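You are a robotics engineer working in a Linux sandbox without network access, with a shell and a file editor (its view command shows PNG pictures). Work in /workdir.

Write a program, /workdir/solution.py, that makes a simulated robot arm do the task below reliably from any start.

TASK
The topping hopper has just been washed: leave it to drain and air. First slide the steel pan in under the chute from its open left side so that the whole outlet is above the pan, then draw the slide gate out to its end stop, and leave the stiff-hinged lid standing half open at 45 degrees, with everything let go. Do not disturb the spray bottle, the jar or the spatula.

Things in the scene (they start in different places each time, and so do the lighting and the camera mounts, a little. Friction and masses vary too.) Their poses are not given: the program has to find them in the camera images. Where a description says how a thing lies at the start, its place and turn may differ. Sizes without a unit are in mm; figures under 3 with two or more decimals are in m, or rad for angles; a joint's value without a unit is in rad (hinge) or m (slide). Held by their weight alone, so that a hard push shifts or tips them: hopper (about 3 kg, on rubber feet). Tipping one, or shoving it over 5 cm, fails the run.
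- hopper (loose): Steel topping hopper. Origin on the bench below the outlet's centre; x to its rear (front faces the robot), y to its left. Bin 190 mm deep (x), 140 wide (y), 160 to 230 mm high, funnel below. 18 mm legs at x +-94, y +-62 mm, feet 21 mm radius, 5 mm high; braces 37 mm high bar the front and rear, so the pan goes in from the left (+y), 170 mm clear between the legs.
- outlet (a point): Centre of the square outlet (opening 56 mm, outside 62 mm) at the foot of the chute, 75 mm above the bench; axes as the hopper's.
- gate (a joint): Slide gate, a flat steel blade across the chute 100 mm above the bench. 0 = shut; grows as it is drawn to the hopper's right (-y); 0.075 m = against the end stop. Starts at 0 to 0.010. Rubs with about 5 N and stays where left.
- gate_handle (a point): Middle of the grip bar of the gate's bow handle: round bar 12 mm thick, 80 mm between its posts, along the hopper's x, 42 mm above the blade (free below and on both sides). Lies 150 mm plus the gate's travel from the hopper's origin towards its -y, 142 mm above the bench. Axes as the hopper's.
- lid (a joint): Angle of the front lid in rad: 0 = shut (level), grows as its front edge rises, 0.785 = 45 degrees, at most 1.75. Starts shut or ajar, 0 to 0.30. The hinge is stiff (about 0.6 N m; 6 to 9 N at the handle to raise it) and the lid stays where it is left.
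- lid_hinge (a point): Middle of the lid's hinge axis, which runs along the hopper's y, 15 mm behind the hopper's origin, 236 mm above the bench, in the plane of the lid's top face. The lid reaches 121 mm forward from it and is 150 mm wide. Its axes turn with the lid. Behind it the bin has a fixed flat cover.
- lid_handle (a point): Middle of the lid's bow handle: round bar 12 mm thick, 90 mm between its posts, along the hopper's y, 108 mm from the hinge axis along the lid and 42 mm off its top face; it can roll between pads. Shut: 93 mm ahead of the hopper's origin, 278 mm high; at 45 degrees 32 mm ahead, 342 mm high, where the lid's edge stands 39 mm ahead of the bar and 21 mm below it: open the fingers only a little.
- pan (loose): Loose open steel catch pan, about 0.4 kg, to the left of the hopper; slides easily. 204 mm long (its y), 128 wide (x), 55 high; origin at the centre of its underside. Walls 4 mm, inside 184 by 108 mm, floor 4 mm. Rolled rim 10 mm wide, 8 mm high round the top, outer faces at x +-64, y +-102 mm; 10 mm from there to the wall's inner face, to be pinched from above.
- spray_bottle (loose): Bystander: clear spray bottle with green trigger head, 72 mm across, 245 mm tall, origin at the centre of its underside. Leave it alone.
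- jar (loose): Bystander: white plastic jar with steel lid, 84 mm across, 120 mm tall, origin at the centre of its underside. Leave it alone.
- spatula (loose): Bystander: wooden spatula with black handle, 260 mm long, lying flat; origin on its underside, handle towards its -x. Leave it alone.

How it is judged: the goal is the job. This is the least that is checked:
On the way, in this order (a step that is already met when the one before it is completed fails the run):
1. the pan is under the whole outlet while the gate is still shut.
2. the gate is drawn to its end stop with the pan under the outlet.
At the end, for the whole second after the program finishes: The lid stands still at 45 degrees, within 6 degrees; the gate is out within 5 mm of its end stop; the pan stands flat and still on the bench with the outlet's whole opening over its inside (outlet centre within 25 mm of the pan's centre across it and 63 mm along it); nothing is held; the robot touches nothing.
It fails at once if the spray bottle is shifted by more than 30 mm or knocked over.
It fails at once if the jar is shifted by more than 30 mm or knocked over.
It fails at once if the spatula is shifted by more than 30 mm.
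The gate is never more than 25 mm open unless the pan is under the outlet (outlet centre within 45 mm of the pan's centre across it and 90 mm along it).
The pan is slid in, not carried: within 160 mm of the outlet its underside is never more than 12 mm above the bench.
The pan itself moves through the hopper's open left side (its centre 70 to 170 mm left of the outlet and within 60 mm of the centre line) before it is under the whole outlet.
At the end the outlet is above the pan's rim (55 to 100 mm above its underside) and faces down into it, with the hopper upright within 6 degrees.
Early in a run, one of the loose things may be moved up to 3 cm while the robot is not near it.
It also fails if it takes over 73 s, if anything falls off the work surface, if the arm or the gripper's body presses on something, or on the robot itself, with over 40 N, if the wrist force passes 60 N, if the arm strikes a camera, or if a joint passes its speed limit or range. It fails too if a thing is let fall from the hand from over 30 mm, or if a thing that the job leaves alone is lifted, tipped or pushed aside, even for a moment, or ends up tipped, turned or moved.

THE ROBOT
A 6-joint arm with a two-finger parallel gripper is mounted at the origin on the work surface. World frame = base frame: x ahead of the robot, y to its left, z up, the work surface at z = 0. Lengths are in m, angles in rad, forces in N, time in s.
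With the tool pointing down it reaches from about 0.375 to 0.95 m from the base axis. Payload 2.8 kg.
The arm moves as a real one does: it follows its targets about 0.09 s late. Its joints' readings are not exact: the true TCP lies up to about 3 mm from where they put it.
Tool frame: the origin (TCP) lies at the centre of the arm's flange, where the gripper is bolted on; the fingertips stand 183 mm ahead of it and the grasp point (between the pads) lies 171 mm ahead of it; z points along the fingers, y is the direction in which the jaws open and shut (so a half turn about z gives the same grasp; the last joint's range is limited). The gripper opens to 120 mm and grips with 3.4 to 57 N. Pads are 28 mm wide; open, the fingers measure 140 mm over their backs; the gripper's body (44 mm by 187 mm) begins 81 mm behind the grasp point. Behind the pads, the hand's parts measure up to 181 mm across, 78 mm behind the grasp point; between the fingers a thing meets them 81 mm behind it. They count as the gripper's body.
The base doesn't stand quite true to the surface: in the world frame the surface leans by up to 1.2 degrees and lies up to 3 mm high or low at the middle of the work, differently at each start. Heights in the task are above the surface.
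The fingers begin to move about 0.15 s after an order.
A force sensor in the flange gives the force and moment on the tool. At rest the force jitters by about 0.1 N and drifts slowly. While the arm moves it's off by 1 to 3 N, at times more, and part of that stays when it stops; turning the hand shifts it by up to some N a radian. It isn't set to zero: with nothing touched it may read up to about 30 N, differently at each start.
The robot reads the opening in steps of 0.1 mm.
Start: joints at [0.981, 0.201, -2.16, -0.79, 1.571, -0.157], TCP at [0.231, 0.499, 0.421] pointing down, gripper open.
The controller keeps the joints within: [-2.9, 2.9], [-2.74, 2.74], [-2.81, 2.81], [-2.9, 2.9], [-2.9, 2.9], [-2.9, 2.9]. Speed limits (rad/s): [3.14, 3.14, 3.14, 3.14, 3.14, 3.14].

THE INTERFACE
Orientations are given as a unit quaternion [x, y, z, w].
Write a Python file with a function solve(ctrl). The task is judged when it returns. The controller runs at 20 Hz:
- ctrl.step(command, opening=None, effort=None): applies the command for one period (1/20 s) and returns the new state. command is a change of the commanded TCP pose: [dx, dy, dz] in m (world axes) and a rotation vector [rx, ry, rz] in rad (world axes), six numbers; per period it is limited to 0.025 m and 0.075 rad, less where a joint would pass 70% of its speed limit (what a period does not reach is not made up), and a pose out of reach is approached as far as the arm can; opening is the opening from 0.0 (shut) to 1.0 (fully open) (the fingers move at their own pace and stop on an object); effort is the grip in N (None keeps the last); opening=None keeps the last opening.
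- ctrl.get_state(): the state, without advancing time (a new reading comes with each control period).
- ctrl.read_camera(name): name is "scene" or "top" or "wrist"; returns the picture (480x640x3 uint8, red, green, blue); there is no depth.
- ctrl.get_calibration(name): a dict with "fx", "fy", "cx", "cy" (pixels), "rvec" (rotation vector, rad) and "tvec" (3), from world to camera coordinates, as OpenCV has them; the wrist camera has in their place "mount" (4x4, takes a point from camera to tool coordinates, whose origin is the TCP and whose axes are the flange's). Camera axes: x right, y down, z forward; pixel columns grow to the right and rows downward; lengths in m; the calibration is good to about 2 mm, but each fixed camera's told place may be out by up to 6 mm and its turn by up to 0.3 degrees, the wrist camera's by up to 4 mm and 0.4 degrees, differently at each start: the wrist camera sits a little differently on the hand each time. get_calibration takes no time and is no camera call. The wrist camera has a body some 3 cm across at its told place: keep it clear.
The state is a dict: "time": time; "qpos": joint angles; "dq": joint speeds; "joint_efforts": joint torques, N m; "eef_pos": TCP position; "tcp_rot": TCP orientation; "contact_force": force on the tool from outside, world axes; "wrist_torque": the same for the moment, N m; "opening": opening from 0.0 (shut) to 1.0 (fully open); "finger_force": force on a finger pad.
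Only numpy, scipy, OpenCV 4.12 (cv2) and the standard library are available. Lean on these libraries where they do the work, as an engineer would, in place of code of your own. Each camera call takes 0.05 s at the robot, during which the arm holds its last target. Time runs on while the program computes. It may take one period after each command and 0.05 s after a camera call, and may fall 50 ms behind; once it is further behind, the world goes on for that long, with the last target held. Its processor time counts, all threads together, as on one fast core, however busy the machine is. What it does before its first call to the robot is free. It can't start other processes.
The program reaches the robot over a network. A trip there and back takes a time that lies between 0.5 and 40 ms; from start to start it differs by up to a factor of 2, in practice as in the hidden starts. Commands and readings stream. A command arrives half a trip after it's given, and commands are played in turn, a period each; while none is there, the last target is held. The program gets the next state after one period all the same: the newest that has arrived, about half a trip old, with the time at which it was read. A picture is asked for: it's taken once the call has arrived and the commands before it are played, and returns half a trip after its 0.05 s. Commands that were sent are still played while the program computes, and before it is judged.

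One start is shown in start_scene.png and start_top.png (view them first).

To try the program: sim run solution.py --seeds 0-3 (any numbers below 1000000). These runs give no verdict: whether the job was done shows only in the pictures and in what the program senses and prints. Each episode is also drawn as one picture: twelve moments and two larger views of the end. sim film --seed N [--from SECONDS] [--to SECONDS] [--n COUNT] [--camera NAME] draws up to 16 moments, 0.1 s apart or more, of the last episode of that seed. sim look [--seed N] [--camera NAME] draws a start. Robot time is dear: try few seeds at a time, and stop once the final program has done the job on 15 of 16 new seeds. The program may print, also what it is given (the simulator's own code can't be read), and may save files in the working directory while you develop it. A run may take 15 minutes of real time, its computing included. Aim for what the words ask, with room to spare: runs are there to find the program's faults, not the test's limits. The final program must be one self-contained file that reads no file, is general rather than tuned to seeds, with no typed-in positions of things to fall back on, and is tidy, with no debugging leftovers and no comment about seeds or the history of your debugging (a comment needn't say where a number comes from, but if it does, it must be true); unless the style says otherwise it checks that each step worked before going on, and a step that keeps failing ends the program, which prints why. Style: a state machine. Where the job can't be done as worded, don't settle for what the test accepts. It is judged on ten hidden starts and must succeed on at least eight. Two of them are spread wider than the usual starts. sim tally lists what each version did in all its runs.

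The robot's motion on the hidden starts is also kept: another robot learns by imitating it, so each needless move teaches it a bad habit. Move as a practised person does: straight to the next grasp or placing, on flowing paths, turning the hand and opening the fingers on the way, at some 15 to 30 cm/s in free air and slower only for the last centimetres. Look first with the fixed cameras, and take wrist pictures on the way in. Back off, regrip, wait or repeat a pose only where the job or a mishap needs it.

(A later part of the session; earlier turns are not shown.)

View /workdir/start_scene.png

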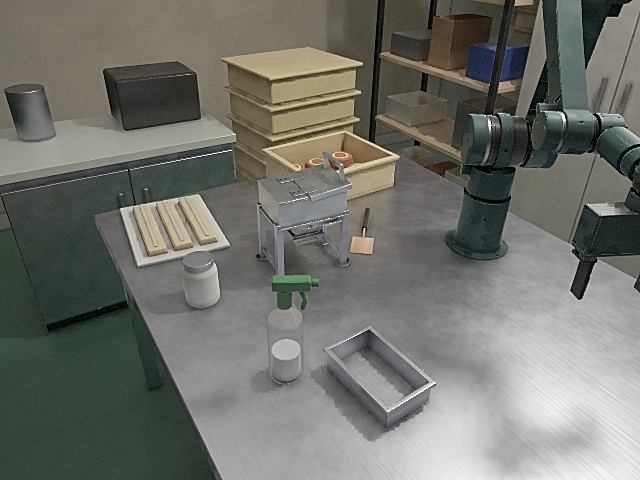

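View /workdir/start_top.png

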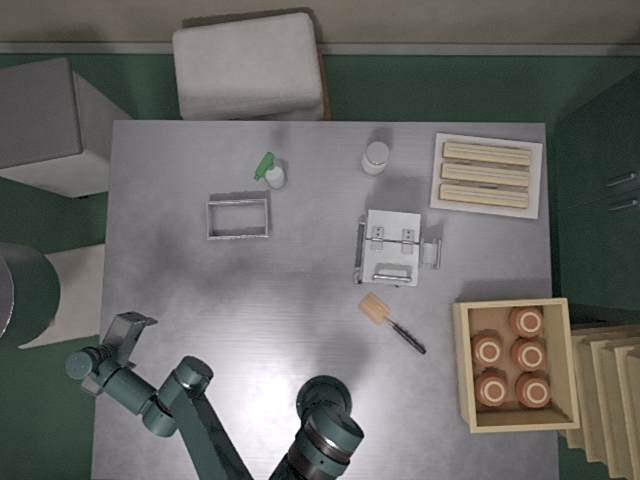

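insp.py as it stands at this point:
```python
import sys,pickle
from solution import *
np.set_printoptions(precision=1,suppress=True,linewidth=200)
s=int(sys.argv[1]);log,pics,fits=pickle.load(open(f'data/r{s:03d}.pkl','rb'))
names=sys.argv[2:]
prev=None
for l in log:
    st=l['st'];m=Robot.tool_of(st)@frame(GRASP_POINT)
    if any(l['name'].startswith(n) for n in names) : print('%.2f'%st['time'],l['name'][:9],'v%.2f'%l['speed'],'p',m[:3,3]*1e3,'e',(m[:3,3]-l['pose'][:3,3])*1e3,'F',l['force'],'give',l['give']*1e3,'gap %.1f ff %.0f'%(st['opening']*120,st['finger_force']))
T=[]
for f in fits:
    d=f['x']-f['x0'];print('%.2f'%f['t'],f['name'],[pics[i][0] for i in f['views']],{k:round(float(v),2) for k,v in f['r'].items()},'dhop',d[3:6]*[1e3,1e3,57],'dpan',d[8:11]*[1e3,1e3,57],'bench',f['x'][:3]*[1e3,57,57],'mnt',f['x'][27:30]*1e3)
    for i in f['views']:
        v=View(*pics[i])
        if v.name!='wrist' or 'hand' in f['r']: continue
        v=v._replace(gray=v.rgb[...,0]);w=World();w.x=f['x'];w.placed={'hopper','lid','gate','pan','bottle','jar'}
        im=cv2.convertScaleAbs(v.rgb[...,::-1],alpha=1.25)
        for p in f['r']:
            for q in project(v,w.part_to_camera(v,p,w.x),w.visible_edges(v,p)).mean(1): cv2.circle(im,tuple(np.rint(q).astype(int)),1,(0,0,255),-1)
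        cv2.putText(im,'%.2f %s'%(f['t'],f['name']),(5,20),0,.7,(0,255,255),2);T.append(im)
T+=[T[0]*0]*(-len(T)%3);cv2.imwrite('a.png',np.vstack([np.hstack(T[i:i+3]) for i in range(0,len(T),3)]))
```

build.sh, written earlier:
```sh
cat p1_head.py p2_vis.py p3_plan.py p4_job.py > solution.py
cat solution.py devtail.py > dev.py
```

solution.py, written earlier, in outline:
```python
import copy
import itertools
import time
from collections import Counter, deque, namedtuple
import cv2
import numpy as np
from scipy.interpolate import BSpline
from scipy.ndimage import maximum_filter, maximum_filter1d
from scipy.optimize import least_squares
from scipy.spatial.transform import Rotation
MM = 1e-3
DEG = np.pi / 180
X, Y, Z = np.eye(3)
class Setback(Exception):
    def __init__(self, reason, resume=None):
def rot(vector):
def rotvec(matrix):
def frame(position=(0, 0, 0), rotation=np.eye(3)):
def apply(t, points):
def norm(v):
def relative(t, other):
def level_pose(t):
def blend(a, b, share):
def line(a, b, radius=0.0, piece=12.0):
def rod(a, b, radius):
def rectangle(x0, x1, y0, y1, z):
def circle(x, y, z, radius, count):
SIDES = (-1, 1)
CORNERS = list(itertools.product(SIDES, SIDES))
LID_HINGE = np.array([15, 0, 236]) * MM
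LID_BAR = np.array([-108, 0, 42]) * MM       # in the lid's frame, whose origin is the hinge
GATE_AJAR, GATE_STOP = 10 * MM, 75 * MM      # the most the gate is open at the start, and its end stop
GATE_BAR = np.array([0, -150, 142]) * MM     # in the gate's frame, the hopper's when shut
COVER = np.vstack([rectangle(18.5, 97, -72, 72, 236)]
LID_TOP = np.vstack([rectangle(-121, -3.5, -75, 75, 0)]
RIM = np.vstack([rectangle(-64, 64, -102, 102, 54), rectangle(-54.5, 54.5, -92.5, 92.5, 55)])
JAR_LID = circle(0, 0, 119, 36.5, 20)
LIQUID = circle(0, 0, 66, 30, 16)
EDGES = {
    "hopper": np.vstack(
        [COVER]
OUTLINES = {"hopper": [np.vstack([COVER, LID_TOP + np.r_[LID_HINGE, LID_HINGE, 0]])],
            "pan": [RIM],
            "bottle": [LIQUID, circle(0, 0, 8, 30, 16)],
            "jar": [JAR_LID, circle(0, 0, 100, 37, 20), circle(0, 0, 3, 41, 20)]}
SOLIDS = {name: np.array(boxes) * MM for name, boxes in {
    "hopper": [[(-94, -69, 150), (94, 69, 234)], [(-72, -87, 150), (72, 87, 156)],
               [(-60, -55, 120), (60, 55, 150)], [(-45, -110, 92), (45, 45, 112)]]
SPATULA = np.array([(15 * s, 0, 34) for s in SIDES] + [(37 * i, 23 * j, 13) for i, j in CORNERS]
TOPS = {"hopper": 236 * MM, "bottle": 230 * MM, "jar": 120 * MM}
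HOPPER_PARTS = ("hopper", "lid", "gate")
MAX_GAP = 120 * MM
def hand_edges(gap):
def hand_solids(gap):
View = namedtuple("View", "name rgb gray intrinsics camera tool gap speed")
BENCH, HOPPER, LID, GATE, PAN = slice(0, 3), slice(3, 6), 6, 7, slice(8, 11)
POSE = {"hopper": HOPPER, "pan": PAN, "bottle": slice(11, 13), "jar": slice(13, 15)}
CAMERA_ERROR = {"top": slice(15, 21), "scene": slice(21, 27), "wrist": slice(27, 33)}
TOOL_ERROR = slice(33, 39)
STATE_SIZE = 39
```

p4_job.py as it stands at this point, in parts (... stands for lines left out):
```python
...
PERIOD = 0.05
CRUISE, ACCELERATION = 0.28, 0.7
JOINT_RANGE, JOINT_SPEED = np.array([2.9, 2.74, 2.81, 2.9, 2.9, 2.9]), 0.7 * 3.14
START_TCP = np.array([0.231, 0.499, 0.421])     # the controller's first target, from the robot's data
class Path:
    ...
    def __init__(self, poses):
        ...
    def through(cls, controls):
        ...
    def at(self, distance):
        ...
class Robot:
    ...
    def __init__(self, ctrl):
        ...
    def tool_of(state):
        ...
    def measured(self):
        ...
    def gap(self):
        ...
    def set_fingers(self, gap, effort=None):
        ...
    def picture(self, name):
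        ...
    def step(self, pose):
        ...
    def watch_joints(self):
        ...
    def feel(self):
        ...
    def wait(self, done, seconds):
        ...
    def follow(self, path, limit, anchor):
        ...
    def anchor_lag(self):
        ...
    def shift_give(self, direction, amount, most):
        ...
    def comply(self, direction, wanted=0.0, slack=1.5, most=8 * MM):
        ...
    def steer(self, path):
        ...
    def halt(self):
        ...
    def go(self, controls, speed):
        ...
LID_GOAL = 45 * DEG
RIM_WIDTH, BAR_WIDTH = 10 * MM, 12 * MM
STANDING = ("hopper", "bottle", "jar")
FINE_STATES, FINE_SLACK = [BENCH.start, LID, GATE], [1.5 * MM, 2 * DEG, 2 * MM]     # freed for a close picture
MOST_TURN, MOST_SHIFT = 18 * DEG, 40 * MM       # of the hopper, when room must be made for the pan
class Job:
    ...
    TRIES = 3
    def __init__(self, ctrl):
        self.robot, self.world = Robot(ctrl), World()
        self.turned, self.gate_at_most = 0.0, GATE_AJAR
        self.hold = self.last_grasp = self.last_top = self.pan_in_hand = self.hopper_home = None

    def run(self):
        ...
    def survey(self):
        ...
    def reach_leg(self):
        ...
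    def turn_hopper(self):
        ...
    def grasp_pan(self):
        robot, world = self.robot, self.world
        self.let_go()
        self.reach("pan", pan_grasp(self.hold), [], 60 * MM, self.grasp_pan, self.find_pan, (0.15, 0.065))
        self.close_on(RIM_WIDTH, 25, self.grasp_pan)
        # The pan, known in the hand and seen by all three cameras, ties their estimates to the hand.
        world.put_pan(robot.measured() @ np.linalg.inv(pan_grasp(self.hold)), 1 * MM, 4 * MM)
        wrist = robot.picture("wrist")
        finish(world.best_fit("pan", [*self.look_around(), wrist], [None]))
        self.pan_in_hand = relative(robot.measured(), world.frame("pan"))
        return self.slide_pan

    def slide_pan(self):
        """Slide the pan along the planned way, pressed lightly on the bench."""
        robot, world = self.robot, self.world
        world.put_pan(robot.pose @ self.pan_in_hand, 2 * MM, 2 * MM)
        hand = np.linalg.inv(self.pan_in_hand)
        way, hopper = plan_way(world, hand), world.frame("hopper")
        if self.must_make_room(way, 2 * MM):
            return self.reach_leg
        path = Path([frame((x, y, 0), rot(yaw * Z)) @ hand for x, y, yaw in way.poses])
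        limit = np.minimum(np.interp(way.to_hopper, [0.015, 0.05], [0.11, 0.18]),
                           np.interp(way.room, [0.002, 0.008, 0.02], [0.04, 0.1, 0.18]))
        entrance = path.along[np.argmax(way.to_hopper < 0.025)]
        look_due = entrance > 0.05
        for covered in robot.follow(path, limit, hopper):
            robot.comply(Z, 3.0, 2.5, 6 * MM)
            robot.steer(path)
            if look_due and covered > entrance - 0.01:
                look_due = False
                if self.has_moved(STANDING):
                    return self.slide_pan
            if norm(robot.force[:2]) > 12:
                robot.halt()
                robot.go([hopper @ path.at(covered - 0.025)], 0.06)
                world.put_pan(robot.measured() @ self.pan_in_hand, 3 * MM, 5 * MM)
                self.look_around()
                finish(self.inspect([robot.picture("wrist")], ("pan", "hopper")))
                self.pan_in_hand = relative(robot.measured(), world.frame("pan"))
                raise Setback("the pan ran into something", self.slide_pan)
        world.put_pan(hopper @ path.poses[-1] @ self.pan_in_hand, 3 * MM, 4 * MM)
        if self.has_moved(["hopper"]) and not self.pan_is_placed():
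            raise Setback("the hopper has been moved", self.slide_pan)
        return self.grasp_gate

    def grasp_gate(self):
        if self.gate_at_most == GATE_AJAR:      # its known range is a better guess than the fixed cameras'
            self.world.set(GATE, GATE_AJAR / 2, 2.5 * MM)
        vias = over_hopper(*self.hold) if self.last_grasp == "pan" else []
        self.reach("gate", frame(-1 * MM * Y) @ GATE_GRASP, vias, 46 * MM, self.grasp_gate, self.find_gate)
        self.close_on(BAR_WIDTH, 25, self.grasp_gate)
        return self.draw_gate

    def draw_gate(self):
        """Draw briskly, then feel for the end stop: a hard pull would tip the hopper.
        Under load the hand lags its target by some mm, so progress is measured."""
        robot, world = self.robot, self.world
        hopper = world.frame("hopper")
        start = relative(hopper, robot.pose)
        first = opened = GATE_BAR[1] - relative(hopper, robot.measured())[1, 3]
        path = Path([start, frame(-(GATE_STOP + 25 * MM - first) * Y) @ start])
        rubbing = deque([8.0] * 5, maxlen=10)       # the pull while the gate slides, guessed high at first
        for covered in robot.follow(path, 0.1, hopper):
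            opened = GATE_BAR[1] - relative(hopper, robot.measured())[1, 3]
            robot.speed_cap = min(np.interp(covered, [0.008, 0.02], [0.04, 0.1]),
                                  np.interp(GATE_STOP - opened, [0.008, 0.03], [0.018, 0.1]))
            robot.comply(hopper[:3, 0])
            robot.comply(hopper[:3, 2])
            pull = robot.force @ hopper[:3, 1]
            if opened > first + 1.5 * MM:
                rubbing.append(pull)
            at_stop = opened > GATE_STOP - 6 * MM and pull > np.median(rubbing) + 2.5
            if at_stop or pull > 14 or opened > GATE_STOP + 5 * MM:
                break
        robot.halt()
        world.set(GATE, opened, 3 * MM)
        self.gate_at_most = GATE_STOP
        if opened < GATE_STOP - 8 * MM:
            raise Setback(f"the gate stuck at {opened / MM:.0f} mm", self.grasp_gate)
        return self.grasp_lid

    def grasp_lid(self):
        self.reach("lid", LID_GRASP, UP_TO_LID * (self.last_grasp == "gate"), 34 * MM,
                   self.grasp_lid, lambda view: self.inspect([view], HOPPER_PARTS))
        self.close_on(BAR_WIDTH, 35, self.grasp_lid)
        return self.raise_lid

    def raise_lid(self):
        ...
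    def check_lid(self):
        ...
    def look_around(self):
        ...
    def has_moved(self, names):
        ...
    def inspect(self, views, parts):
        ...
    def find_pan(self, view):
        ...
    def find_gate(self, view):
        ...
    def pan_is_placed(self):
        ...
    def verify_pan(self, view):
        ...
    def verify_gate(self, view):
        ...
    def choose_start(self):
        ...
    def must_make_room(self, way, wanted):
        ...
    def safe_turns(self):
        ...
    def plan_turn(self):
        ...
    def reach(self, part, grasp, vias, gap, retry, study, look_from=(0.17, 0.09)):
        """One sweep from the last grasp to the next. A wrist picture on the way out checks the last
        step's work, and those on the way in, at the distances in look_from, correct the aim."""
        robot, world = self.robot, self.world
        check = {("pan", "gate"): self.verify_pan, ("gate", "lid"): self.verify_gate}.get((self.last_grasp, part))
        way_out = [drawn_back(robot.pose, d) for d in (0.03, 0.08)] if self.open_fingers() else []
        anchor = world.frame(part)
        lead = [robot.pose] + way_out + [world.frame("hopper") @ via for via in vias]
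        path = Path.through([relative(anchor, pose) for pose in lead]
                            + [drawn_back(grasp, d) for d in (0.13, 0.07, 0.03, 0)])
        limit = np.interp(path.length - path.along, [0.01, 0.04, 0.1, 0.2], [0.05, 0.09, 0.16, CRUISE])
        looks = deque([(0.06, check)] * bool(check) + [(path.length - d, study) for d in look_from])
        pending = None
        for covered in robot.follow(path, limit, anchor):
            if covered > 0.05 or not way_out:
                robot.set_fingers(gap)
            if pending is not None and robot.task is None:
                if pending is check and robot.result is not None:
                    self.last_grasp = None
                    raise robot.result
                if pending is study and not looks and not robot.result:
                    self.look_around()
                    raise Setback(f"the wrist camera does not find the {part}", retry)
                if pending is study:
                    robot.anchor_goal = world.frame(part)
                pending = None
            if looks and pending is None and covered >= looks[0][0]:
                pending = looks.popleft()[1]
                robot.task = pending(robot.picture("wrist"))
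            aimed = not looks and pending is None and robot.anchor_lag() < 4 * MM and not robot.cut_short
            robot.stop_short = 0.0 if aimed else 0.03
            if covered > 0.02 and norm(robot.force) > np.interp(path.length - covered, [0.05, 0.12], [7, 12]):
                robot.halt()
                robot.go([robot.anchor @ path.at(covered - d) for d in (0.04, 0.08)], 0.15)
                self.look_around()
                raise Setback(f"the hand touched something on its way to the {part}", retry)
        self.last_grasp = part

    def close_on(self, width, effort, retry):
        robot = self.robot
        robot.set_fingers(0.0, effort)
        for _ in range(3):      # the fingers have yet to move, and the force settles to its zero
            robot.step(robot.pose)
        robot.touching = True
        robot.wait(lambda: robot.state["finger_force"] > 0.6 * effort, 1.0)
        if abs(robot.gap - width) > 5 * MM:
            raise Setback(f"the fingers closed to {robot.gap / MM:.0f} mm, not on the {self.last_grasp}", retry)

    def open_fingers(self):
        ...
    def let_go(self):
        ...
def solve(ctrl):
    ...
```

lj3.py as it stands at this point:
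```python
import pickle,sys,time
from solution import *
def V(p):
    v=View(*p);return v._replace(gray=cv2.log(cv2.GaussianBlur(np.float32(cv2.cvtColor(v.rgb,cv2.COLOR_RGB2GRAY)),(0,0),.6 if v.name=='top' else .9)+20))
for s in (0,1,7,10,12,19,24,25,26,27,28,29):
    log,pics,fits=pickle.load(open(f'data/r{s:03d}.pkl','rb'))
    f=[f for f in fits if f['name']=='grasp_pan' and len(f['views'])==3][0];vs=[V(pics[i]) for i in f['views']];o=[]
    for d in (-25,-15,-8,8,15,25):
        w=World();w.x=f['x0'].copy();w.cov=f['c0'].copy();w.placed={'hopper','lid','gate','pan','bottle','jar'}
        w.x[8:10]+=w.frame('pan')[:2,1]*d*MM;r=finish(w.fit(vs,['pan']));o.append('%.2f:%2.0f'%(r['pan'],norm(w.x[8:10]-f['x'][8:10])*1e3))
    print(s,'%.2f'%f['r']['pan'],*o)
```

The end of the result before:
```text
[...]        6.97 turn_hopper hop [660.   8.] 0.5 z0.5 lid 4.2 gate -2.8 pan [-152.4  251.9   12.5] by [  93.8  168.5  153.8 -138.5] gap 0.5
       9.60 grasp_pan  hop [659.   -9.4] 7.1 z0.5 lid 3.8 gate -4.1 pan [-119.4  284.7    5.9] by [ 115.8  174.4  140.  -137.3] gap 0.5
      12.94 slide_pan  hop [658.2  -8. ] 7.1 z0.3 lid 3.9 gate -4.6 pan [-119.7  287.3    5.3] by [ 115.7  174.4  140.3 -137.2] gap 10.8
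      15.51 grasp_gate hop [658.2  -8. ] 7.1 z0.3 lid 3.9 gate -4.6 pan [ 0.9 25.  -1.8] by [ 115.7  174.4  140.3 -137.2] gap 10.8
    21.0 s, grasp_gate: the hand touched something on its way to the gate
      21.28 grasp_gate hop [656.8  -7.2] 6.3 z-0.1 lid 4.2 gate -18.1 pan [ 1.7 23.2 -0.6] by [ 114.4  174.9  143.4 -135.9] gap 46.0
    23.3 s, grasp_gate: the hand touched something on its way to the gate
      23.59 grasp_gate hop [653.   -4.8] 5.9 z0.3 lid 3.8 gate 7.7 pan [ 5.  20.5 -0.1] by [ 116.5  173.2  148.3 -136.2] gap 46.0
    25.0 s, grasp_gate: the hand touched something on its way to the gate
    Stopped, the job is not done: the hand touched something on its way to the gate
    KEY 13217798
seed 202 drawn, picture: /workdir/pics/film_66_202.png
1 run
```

```bash
cd /workdir && export OPENBLAS_NUM_THREADS=1; cp data/f202.pkl data/r804.pkl; python3 insp.py 804 grasp_gate grasp_pan | awk '(/dhop/ && ($1>18 || $1<4.1) && !/survey|bottle|jar/) || (!/dhop/ && (($1>19.9) || ($1>2.0 && $1<3.6)))' | cut -c1-175 | awk '/dhop/ || NR%2==0'
```

View /workdir/a.png

```text
2.09 grasp_pan v0.15 p [399.7 341.5 137.8] e [-2.1 10.2 10. ] F [-0.7  0.1 -0.5] give [0. 0. 0.] gap 60.0 ff 0
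2.19 grasp_pan v0.14 p [408.2 333.6 126.6] e [-0.5  9.5 10. ] F [ 0.5 -0.9  0.4] give [0. 0. 0.] gap 60.0 ff 0
2.29 grasp_pan v0.12 p [414.3 327.2 115.4] e [0.6 8.9 9.5] F [-0.1 -0.1 -0.2] give [0. 0. 0.] gap 60.0 ff 0
2.45 grasp_pan v0.11 p [419.  320.3 103.7] e [0.9 7.2 7.1] F [ 0.2 -0.4 -2.5] give [0. 0. 0.] gap 60.0 ff 0
2.55 grasp_pan v0.09 p [422.9 315.7  96.2] e [0.9 7.3 8. ] F [0.5 0.6 2.4] give [0. 0. 0.] gap 60.0 ff 0
2.65 grasp_pan v0.08 p [426.2 311.1  87.9] e [1.4 7.1 7.1] F [ 0.8 -0.6 -0.5] give [0. 0. 0.] gap 60.0 ff 0
2.75 grasp_pan v0.07 p [428.6 306.8  80.5] e [1.1 6.5 6.2] F [0.5 0.  0.7] give [0. 0. 0.] gap 60.0 ff 0
2.85 grasp_pan v0.06 p [430.9 302.7  74. ] e [0.9 5.5 5.3] F [-2.2  1.3  0.3] give [0. 0. 0.] gap 60.0 ff 0
2.95 grasp_pan v0.05 p [432.7 298.3  67.7] e [0.5 3.8 4. ] F [ 0.1 -1.8 -1.3] give [0. 0. 0.] gap 60.0 ff 0
3.05 grasp_pan v0.05 p [434.  294.6  62.3] e [-0.3  2.6  2.8] F [0.  0.5 0. ] give [0. 0. 0.] gap 60.0 ff 0
3.15 grasp_pan v0.05 p [435.  291.4  57.6] e [-1.1  1.6  2.2] F [ 0.1 -0.4 -0.3] give [0. 0. 0.] gap 60.0 ff 0
3.25 grasp_pan v0.00 p [435.5 288.3  53.1] e [-1.7 -0.1  0.3] F [-0.3 -0.5  0.9] give [0. 0. 0.] gap 60.0 ff 0
3.35 grasp_pan v0.00 p [435.7 287.6  52.1] e [-1.5 -0.7 -0.8] F [ 0.2  0.1 -0.6] give [0. 0. 0.] gap 60.0 ff 0
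3.45 grasp_pan v0.00 p [435.3 287.8  51.7] e [-2.  -0.5 -1.1] F [0.3 0.5 1.1] give [0. 0. 0.] gap 44.5 ff 1
3.55 grasp_pan v0.00 p [435.9 287.8  52.4] e [-1.3 -0.5 -0.5] F [-1.   1.1 -1.8] give [0. 0. 0.] gap 17.5 ff 0
19.99 grasp_gat v0.07 p [ 674.9 -153.3  166.2] e [ 0.9 -5.2  5.3] F [0.8 0.3 0.2] give [0. 0. 0.] gap 46.0 ff 0
20.09 grasp_gat v0.06 p [ 674.9 -149.9  160.7] e [ 1.4 -5.6  5.6] F [-0.5  0.4 -0.6] give [0. 0. 0.] gap 46.0 ff 3
20.19 grasp_gat v0.03 p [ 674.2 -147.5  156.2] e [-0.7  2.4 -4.5] F [ 1.3 -6.1  6.3] give [0. 0. 0.] gap 46.0 ff 2
20.29 grasp_gat v0.10 p [ 673.3 -147.4  156.4] e [-1.7  4.6 -9.1] F [ 2.  -0.8 -4.9] give [0. 0. 0.] gap 46.1 ff 4
20.39 grasp_gat v0.15 p [ 670.2 -148.4  160.3] e [ -5.2   8.5 -16.4] F [ 1.8 -1.7 -9.6] give [0. 0. 0.] gap 46.1 ff 1
20.49 grasp_gat v0.15 p [ 674.7 -154.2  177.7] e [ -1.4   9.  -12.6] F [-0.4  0.2 -0.3] give [0. 0. 0.] gap 46.0 ff 0
20.59 grasp_gat v0.12 p [ 675.8 -160.8  191.7] e [ -1.    8.8 -11.8] F [0.5 2.4 0.6] give [0. 0. 0.] gap 46.0 ff 0
20.69 grasp_gat v0.09 p [ 676.7 -166.7  203.8] e [ -0.7   7.9 -10.1] F [-1.1  0.1  0.6] give [0. 0. 0.] gap 46.0 ff 0
20.79 grasp_gat v0.05 p [ 677.  -171.6  212.9] e [-0.7  6.4 -7.9] F [-0.3 -0.4  0. ] give [0. 0. 0.] gap 46.0 ff 0
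21.33 grasp_gat v0.03 p [ 677.6 -178.8  223.4] e [-0.3  0.5 -0.1] F [ 0.2 -0.2  0.5] give [0. 0. 0.] gap 46.0 ff 0
21.43 grasp_gat v0.10 p [ 676.8 -179.6  224.5] e [ 0.8 -4.4  0.1] F [ 0.4  0.7 -0.8] give [0. 0. 0.] gap 46.0 ff 0
21.53 grasp_gat v0.17 p [ 673.3 -176.1  227.8] e [  2.1 -10.6   1.4] F [-0.8 -1.3 -0.1] give [0. 0. 0.] gap 46.0 ff 0
21.63 grasp_gat v0.24 p [ 666.5 -161.2  229.1] e [  2.6 -10.9  -0.5] F [ 0.4 -0.5 -1. ] give [0. 0. 0.] gap 46.0 ff 0
21.79 grasp_gat v0.28 p [ 655.1 -130.8  236.9] e [ 0.8 -0.7  2.7] F [ 0.2 -0.3 -0.8] give [0. 0. 0.] gap 46.0 ff 0
21.89 grasp_gat v0.28 p [ 647.9 -124.2  238. ] e [  3.7 -15.2  -1.1] F [ 1.2 -0.7 -0.2] give [0. 0. 0.] gap 46.0 ff 0
21.99 grasp_gat v0.28 p [ 638.9 -100.   243.3] e [  4.4 -11.8  -0.9] F [-1.1  4.2 -0.9] give [0. 0. 0.] gap 46.0 ff 0
22.09 grasp_gat v0.28 p [629.6 -79.3 249.4] e [  4.6 -11.6  -0.3] F [ 0.4 -0.8  1.4] give [0. 0. 0.] gap 46.0 ff 0
22.19 grasp_gat v0.28 p [620.2 -59.  255.1] e [  4.5 -11.4  -0.3] F [ 1.1 -1.   0.9] give [0. 0. 0.] gap 46.0 ff 0
22.29 grasp_gat v0.28 p [611.  -38.7 261.3] e [  4.5 -11.1  -0.4] F [-1.1 -0.7  0.4] give [0. 0. 0.] gap 46.0 ff 0
22.39 grasp_gat v0.28 p [602.  -18.7 268. ] e [  4.5 -11.1  -0.6] F [ 0.4 -0.3 -1.1] give [0. 0. 0.] gap 46.0 ff 1
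22.49 grasp_gat v0.00 p [594.6  -1.8 276.3] e [  5.9 -14.2  -0. ] F [ 8.8 -6.7 -7.1] give [0. 0. 0.] gap 45.8 ff 4
22.59 grasp_gat v0.07 p [595.1   0.5 279.3] e [-1.   5.7  6.6] F [-4.2 12.8 -0.6] give [0. 0. 0.] gap 46.0 ff 1
22.69 grasp_gat v0.14 p [597.2  -4.3 276.7] e [-1.5  6.4  7. ] F [-1.1 -2.8  1.4] give [0. 0. 0.] gap 46.0 ff 0
22.79 grasp_gat v0.15 p [600.  -14.4 269.8] e [-3.2  6.   4.6] F [-1.6  2.4  0.1] give [0. 0. 0.] gap 46.0 ff 0
22.89 grasp_gat v0.12 p [604.8 -25.6 263.9] e [-2.9  4.7  2.6] F [-0.5 -0.5 -0.7] give [0. 0. 0.] gap 46.0 ff 0
22.99 grasp_gat v0.08 p [609.2 -35.2 259.9] e [-2.1  2.8  1.4] F [ 0.3  1.7 -0.2] give [0. 0. 0.] gap 46.0 ff 0
23.09 grasp_gat v0.04 p [612.1 -41.6 257.5] e [-1.4  1.5  0.6] F [ 0.1  0.8 -0.2] give [0. 0. 0.] gap 46.0 ff 0
23.64 grasp_gat v0.03 p [613.9 -44.7 256.4] e [-0.4  0.   0.1] F [-0.   0.3  0.6] give [0. 0. 0.] gap 46.0 ff 0
23.74 grasp_gat v0.10 p [613.8 -44.6 256.3] e [ 1.4 -3.7 -0.7] F [-0.6  0.3  0.1] give [0. 0. 0.] gap 46.0 ff 0
23.84 grasp_gat v0.17 p [610.6 -39.2 255.8] e [ 2.6 -7.4 -2.9] F [ 0.5 -1.4 -0.2] give [0. 0. 0.] gap 46.0 ff 0
23.94 grasp_gat v0.24 p [604.4 -26.3 258.4] e [ 3.3 -8.5 -3.1] F [ 0.3 -0.4 -1. ] give [0. 0. 0.] gap 46.0 ff 0
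24.11 grasp_gat v0.28 p [593.5   0.9 266.5] e [ 1.6 -0.5  0.6] F [-0.3 -0.2  0. ] give [0. 0. 0.] gap 46.0 ff 3
24.21 grasp_gat v0.00 p [589.4   7.8 270. ] e [  7.  -13.9  -1.3] F [12.8 -1.4 -2.7] give [0. 0. 0.] gap 45.8 ff 9
24.31 grasp_gat v0.07 p [588.6  13.3 270.3] e [-2.7  7.5  2.2] F [-4.9 12.4  0.7] give [0. 0. 0.] gap 46.0 ff 0
24.41 grasp_gat v0.14 p [591.4   6.6 269.1] e [-2.4  7.2  3. ] F [-1.5 -0.8  0.6] give [0. 0. 0.] gap 46.0 ff 0
24.51 grasp_gat v0.15 p [595.4  -4.1 266.1] e [-3.   7.1  2.7] F [-0.8  0.4  0. ] give [0. 0. 0.] gap 46.0 ff 0
24.61 grasp_gat v0.12 p [600.6 -16.5 262.7] e [-2.7  5.3  1.8] F [0.3 1.3 0.2] give [0. 0. 0.] gap 46.0 ff 0
24.71 grasp_gat v0.08 p [605.  -26.7 260.1] e [-2.   3.1  0.9] F [-0.3 -1.1  0.7] give [0. 0. 0.] gap 46.0 ff 0
24.81 grasp_gat v0.04 p [608.1 -33.4 258.5] e [-1.4  1.6  0.4] F [ 0.1 -0.1  0.1] give [0. 0. 0.] gap 46.0 ff 0
1.89 grasp_pan ['wrist'] {'pan': 0.45} dhop [0.3 0.2 0. ] dpan [ 0.7 -0.6 -0.4] bench [-0.5 -0.2  0.4] mnt [ 1.9 -2.2 -2.6]
1.99 grasp_pan ['wrist'] {'pan': 0.31} dhop [0.1 0.4 0. ] dpan [ 1.6 -1.6 -2.4] bench [ 0.7 -0.3  0.4] mnt [ 1.9 -2.1 -2.5]
2.45 grasp_pan ['wrist'] {'pan': 0.5} dhop [0.1 0.1 0. ] dpan [-1.1 -0.5 -0.1] bench [-0.6 -0.2  0.4] mnt [ 1.9 -2.2 -2.6]
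2.50 grasp_pan ['wrist'] {'pan': 0.25} dhop [ 0.1 -0.   0. ] dpan [-9.9 -6.3  0.2] bench [-0.7 -0.2  0.4] mnt [ 1.9 -2.2 -2.6]
3.83 grasp_pan ['top', 'scene'] {'hopper': 0.57, 'lid': 0.69, 'gate': 0.55} dhop [ 0.1 -0.2  0. ] dpan [0. 0. 0.] bench [-0.5 -0.2  0.4] mnt [ 2.  -2.2 -2.6]
3.83 grasp_pan ['top', 'scene'] {'hopper': 0.58, 'lid': 0.69, 'gate': 0.55} dhop [-0.1 28.5  0.1] dpan [ 0.  0. -0.] bench [-0.2 -0.2  0.3] mnt [ 1.9 -2.3 -2.6]
3.83 grasp_pan ['top', 'scene', 'wrist'] {'pan': 0.53} dhop [ 0.6 -6.6  0.1] dpan [-2.7 13.1 -0.1] bench [ 0.8 -0.2  0.3] mnt [ 1.9 -2.2 -2.6]
18.98 grasp_gate ['wrist'] {'hopper': 0.6, 'lid': 0.64, 'gate': 0.51} dhop [-0.9  1.7  0.1] dpan [-0.2  0.3 -0. ] bench [ 0.4 -0.2  0.3] mnt [ 2.2 -2.2 -2.6]
19.08 grasp_gate ['wrist'] {'hopper': 0.4, 'lid': 0.39, 'gate': 0.48} dhop [6.4 2.1 3.2] dpan [-0.  -0.1 -0. ] bench [ 1.  -0.2  0.2] mnt [ 2.2 -2.2 -2.5]
19.39 grasp_gate ['wrist'] {'hopper': 0.62, 'lid': 0.71, 'gate': 0.57} dhop [-0.7  1.1  0.1] dpan [-0.1  0.1  0. ] bench [-0.3 -0.2  0.3] mnt [ 2.2 -2.2 -2.5]
19.49 grasp_gate ['wrist'] {'hopper': 0.34, 'lid': 0.31, 'gate': 0.43} dhop [  2.  -12.1  -0.5] dpan [ 0. -0. -0.] bench [-1.2 -0.2  0.3] mnt [ 2.3 -2.2 -2.5]
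21.01 grasp_gate ['top', 'scene'] {'hopper': 0.58, 'lid': 0.68, 'gate': 0.34} dhop [ 0.9 -3.7 -0.6] dpan [-0. -0. -0.] bench [ 0.2 -0.2  0.3] mnt [ 2.2 -2.2 -2.6]
21.01 grasp_gate ['top', 'scene'] {'hopper': 0.58, 'lid': 0.68, 'gate': 0.34} dhop [-2.1  2.3 -0.7] dpan [-0. -0. -0.] bench [ 0.2 -0.2  0.3] mnt [ 2.2 -2.2 -2.5]
21.01 grasp_gate ['top', 'scene'] {'hopper': 0.58, 'lid': 0.68, 'gate': 0.36} dhop [-5.1 31.3 -0.5] dpan [ 0.  -0.3 -0. ] bench [ 0.1 -0.2  0.3] mnt [ 2.2 -2.2 -2.5]
21.84 grasp_gate ['wrist'] {'pan': 0.45, 'hopper': 0.52} dhop [-0.7  0.8  0.1] dpan [0.1 0.  0. ] bench [ 0.3 -0.2  0.3] mnt [ 2.2 -2.2 -2.6]
23.32 grasp_gate ['top', 'scene'] {'hopper': 0.58, 'lid': 0.56, 'gate': 0.45} dhop [-3.2  1.6 -0.6] dpan [-0.1  0.  -0. ] bench [ 0.6 -0.2  0.3] mnt [ 2.2 -2.2 -2.6]
23.32 grasp_gate ['top', 'scene'] {'hopper': 0.34, 'lid': 0.43, 'gate': 0.38} dhop [-12.1  -0.3  -0.3] dpan [ 0.1 -0.   0. ] bench [ 0.4 -0.2  0.3] mnt [ 2.2 -2.2 -2.6]
24.16 grasp_gate ['wrist'] {'pan': 0.36, 'hopper': 0.62} dhop [-1.   0.5 -0.2] dpan [-0.1  0.5  0. ] bench [ 0.9 -0.2  0.3] mnt [ 2.1 -2.2 -2.6]
25.03 grasp_gate ['top', 'scene'] {'hopper': 0.55, 'lid': 0.57, 'gate': 0.56} dhop [-8.9  5.  -1.2] dpan [-0.   0.1 -0. ] bench [ 1.  -0.2  0.3] mnt [ 2.1 -2.2 -2.6]
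25.03 grasp_gate ['top', 'scene'] {'hopper': 0.54, 'lid': 0.57, 'gate': 0.56} dhop [-0.1  1.9  1.5] dpan [-0. -0. -0.] bench [ 0.8 -0.2  0.3] mnt [ 2.1 -2.2 -2.6]
25.03 grasp_gate ['top', 'scene'] {'hopper': 0.55, 'lid': 0.57, 'gate': 0.59} dhop [26.2  4.5  4.3] dpan [-0.3 -0.1 -0. ] bench [ 0.7 -0.2  0.3] mnt [ 2.2 -2.2 -2.6]
```

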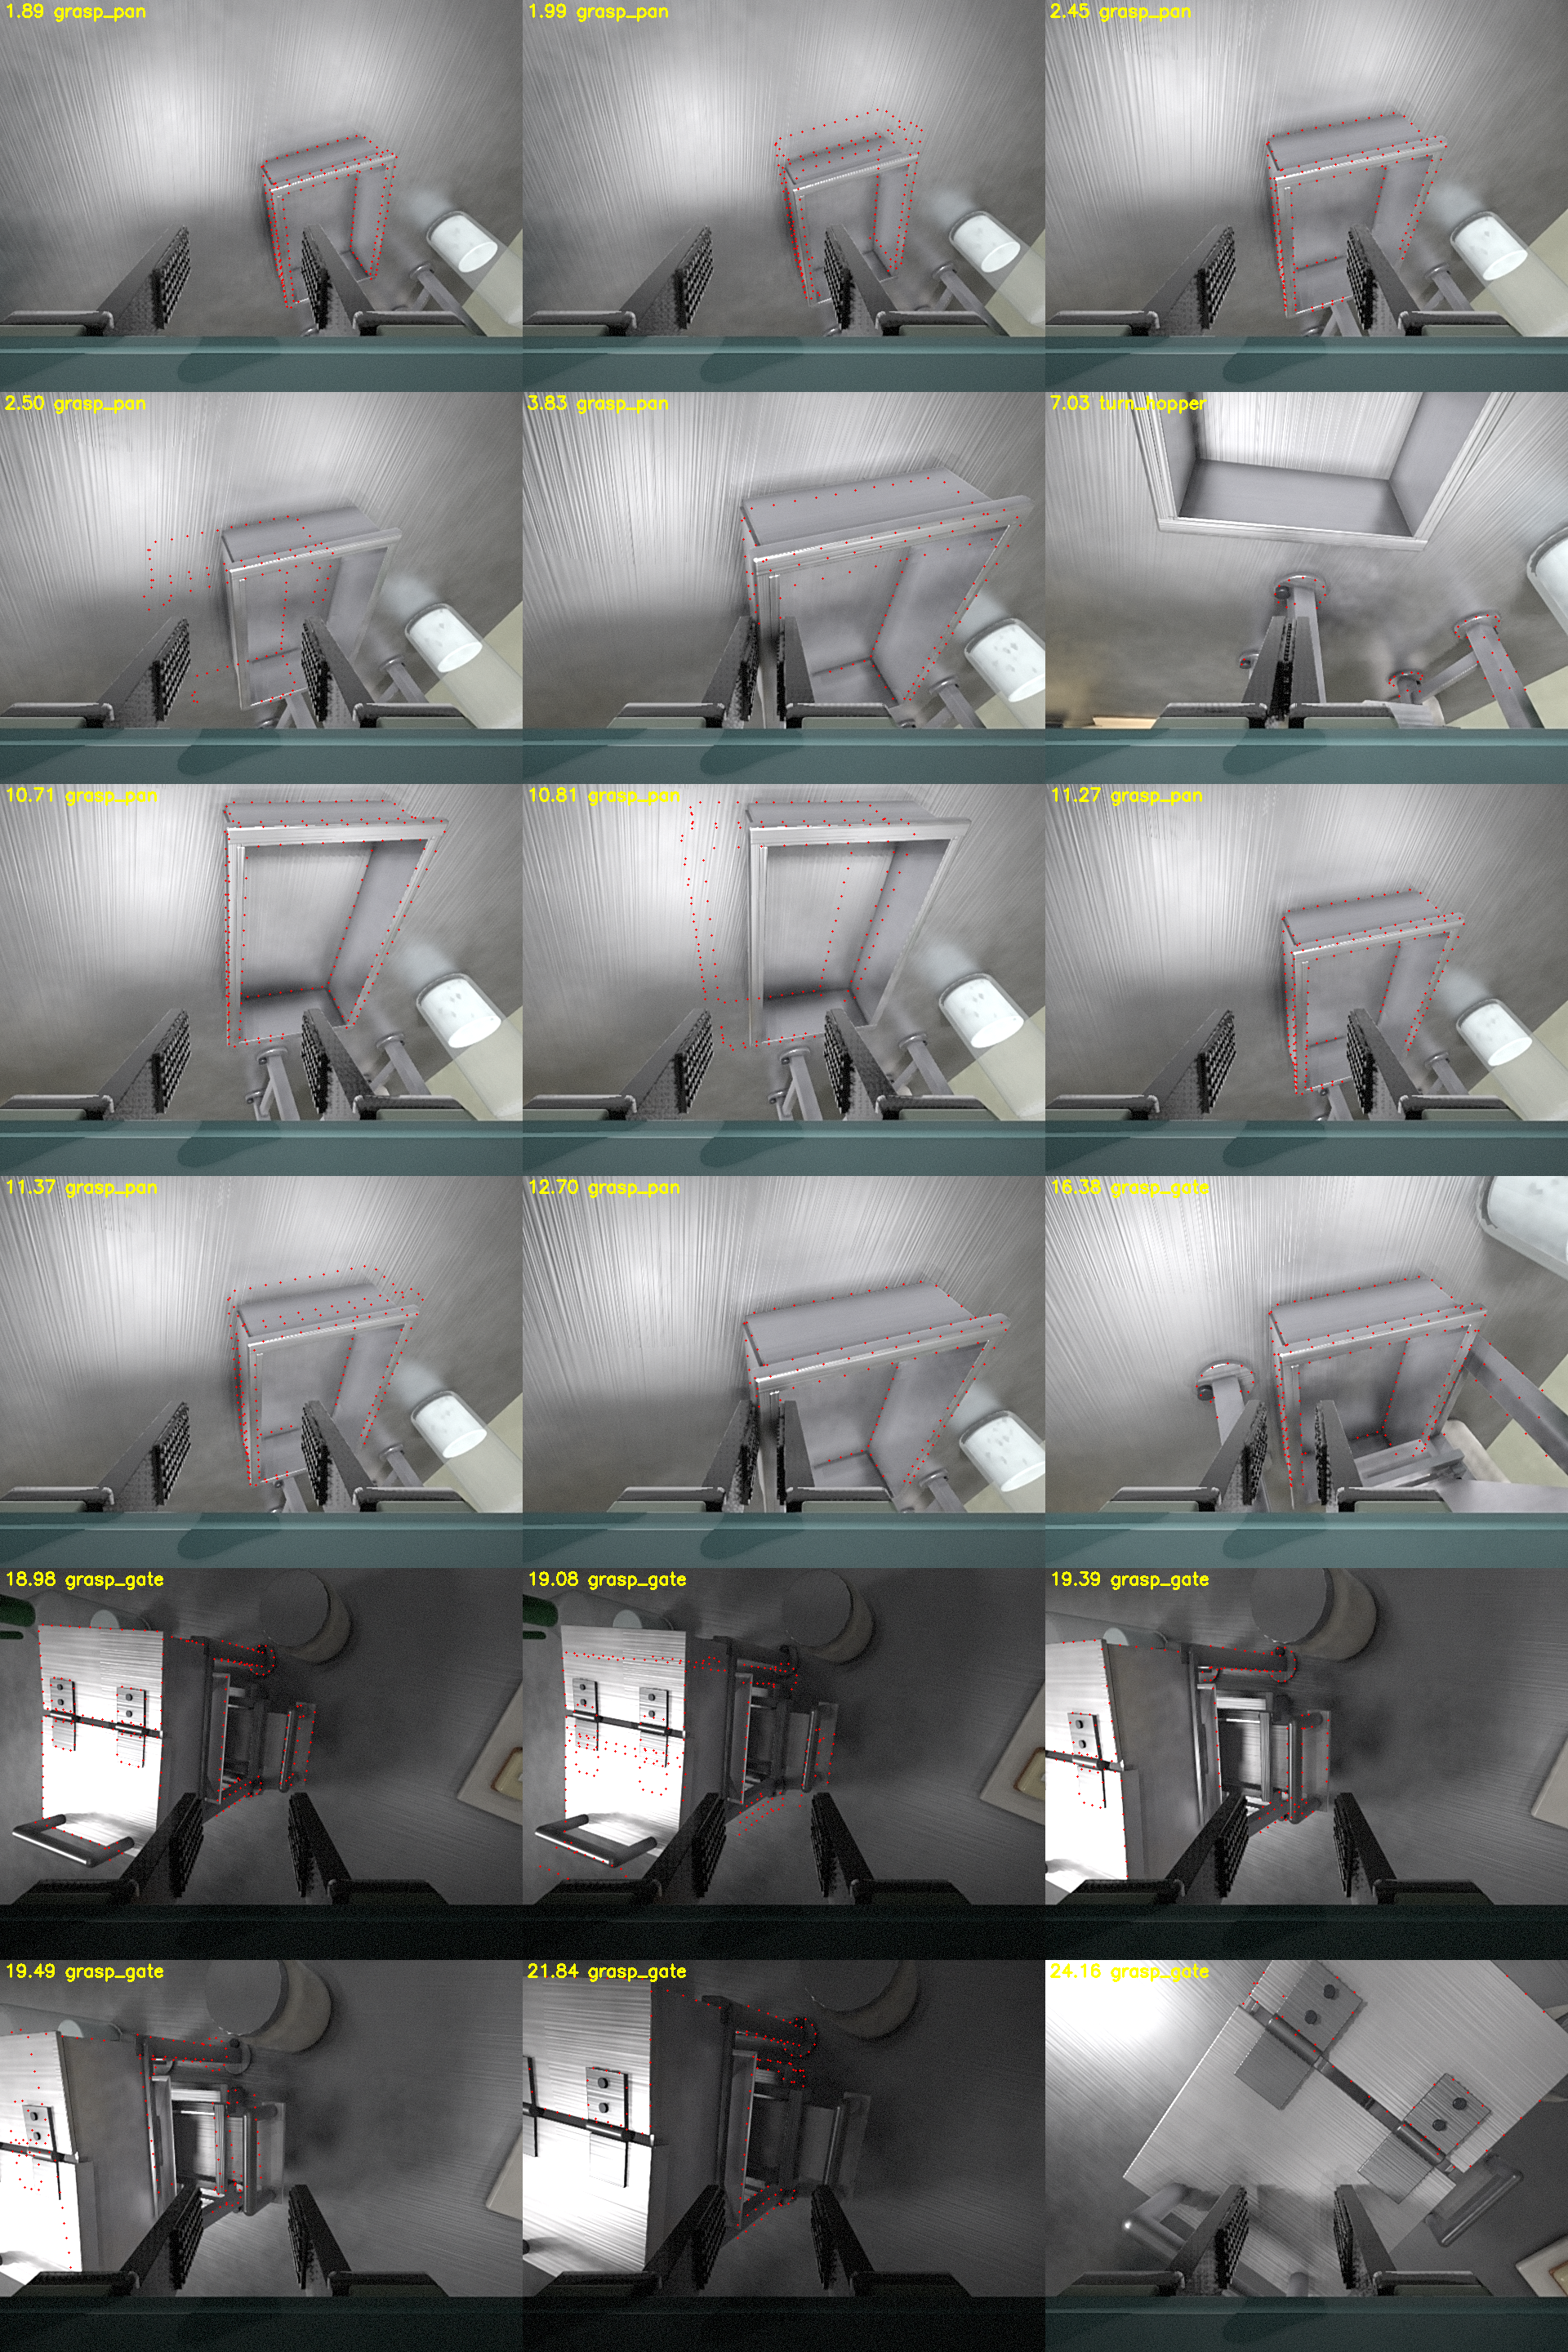

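```bash
cd /workdir && python3 - <<'E'
def rep(a,b,n=1):
    global p
    assert p.count(a)==n,(a,p.count(a))
    p=p.replace(a,b)
p=open('p4_job.py').read()
rep("self.hold = self.last_grasp = self.last_top","self.hold = self.check_due = self.last_top")
rep("self.find_pan, (0.15, 0.065))","self.find_pan, (0.16, 0.09, 0.045))")
rep("self.close_on(RIM_WIDTH, 25, self.grasp_pan)",'self.close_on("pan", RIM_WIDTH, 25, self.grasp_pan)')
rep("self.close_on(BAR_WIDTH, 25, self.grasp_gate)",'self.close_on("gate", BAR_WIDTH, 25, self.grasp_gate)')
rep("self.close_on(BAR_WIDTH, 35, self.grasp_lid)",'self.close_on("lid", BAR_WIDTH, 35, self.grasp_lid)')
rep("def close_on(self, width,","def close_on(self, part, width,")
rep("not on the {self.last_grasp}","not on the {part}")
rep('''            raise Setback("the hopper has been moved", self.slide_pan)
''','''            raise Setback("the hopper has been moved", self.slide_pan)
        self.check_due = self.verify_pan
''')
rep('''mm", self.grasp_gate)
        return self.grasp_lid''','''mm", self.grasp_gate)
        self.check_due = self.verify_gate
        return self.grasp_lid''')
rep('''        vias = over_hopper(*self.hold) if self.last_grasp == "pan" else []
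        self.reach("gate", frame(-1 * MM * Y) @ GATE_GRASP, vias, 46 * MM, self.grasp_gate, self.find_gate)
''','''        self.reach("gate", frame(-1 * MM * Y) @ GATE_GRASP, over_hopper(*self.hold), 46 * MM,
                   self.grasp_gate, self.find_gate)
''')
rep('UP_TO_LID * (self.last_grasp == "gate")','UP_TO_LID')
rep(p[p.index('        check = {("pan", "gate")'):p.index('        limit = np.interp(path.length - path.along')],'''        check, anchor = self.check_due, world.frame(part)
        way_out = [drawn_back(robot.pose, d) for d in (0.03, 0.08)] if self.open_fingers() else []
        way_in = [anchor @ drawn_back(grasp, d) for d in (0.13, 0.07, 0.03, 0)]
        vias = [world.frame("hopper") @ via for via in vias]
        passed = np.argmin([norm(pose[:3, 3] - robot.pose[:3, 3]) for pose in vias + way_in[:1]])     # on a retry
        path = Path.through([relative(anchor, pose) for pose in [robot.pose] + way_out + vias[passed:] + way_in])
''')
rep('''                if pending is check and robot.result is not None:
                    self.last_grasp = None
                    raise robot.result
''','''                if pending is check:
                    self.check_due = None
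                    if robot.result is not None:
                        raise robot.result
''')
rep('''        self.last_grasp = part
''','')
assert 'last_grasp' not in p
open('p4_job.py','w').write(p)
E
sh build.sh; cat > lj3.py <<'E'
import pickle,sys,time
from solution import *
def V(p):
    v=View(*p);return v._replace(gray=cv2.log(cv2.GaussianBlur(np.float32(cv2.cvtColor(v.rgb,cv2.COLOR_RGB2GRAY)),(0,0),.6 if v.name=='top' else .9)+20))
for sig in (4,8,14):
  E=[]
  for s in (0,1,7,10,12,19,24,25,26,27,28,29,100,101,202):
    log,pics,fits=pickle.load(open(f'data/r{s:03d}.pkl','rb'))
    f=[f for f in fits if f['name']=='grasp_pan' and len(f['views'])==3][-1];vs=[V(pics[i]) for i in f['views']];o=[]
    for d in (0,-25,-15,15,25):
        w=World();w.x=f['x0'].copy();w.cov=f['c0'].copy();w.placed={'hopper','lid','gate','pan','bottle','jar'}
        w.put_pan(w.frame('pan')@frame(d*MM*Y),MM,sig*MM);r=finish(w.fit(vs,['pan']));o.append([norm(w.x[8:10]-f['x'][8:10])*1e3,norm(w.x[3:5]-f['x'][3:5])*1e3])
    E.append(o)
  E=np.array(E);print(sig,'still pan/hopper max',E[:,0].max(0).round(1),'jumped pan',np.percentile(E[:,1:,0],[50,90,100]).round(1),'hopper',np.percentile(E[:,1:,1],[50,90,100]).round(1))
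E
OPENBLAS_NUM_THREADS=1 python3 lj3.py
```

```text
4 still pan/hopper max [1.9 2. ] jumped pan [ 5.9  9.6 13. ] hopper [ 3.4  7.9 10.2]
8 still pan/hopper max [1.6 1.7] jumped pan [3.2 6.9 8.1] hopper [2.4 6.7 9.3]
14 still pan/hopper max [2.  7.9] jumped pan [3.4 6.6 8.6] hopper [2.1 5.9 7.8]
```

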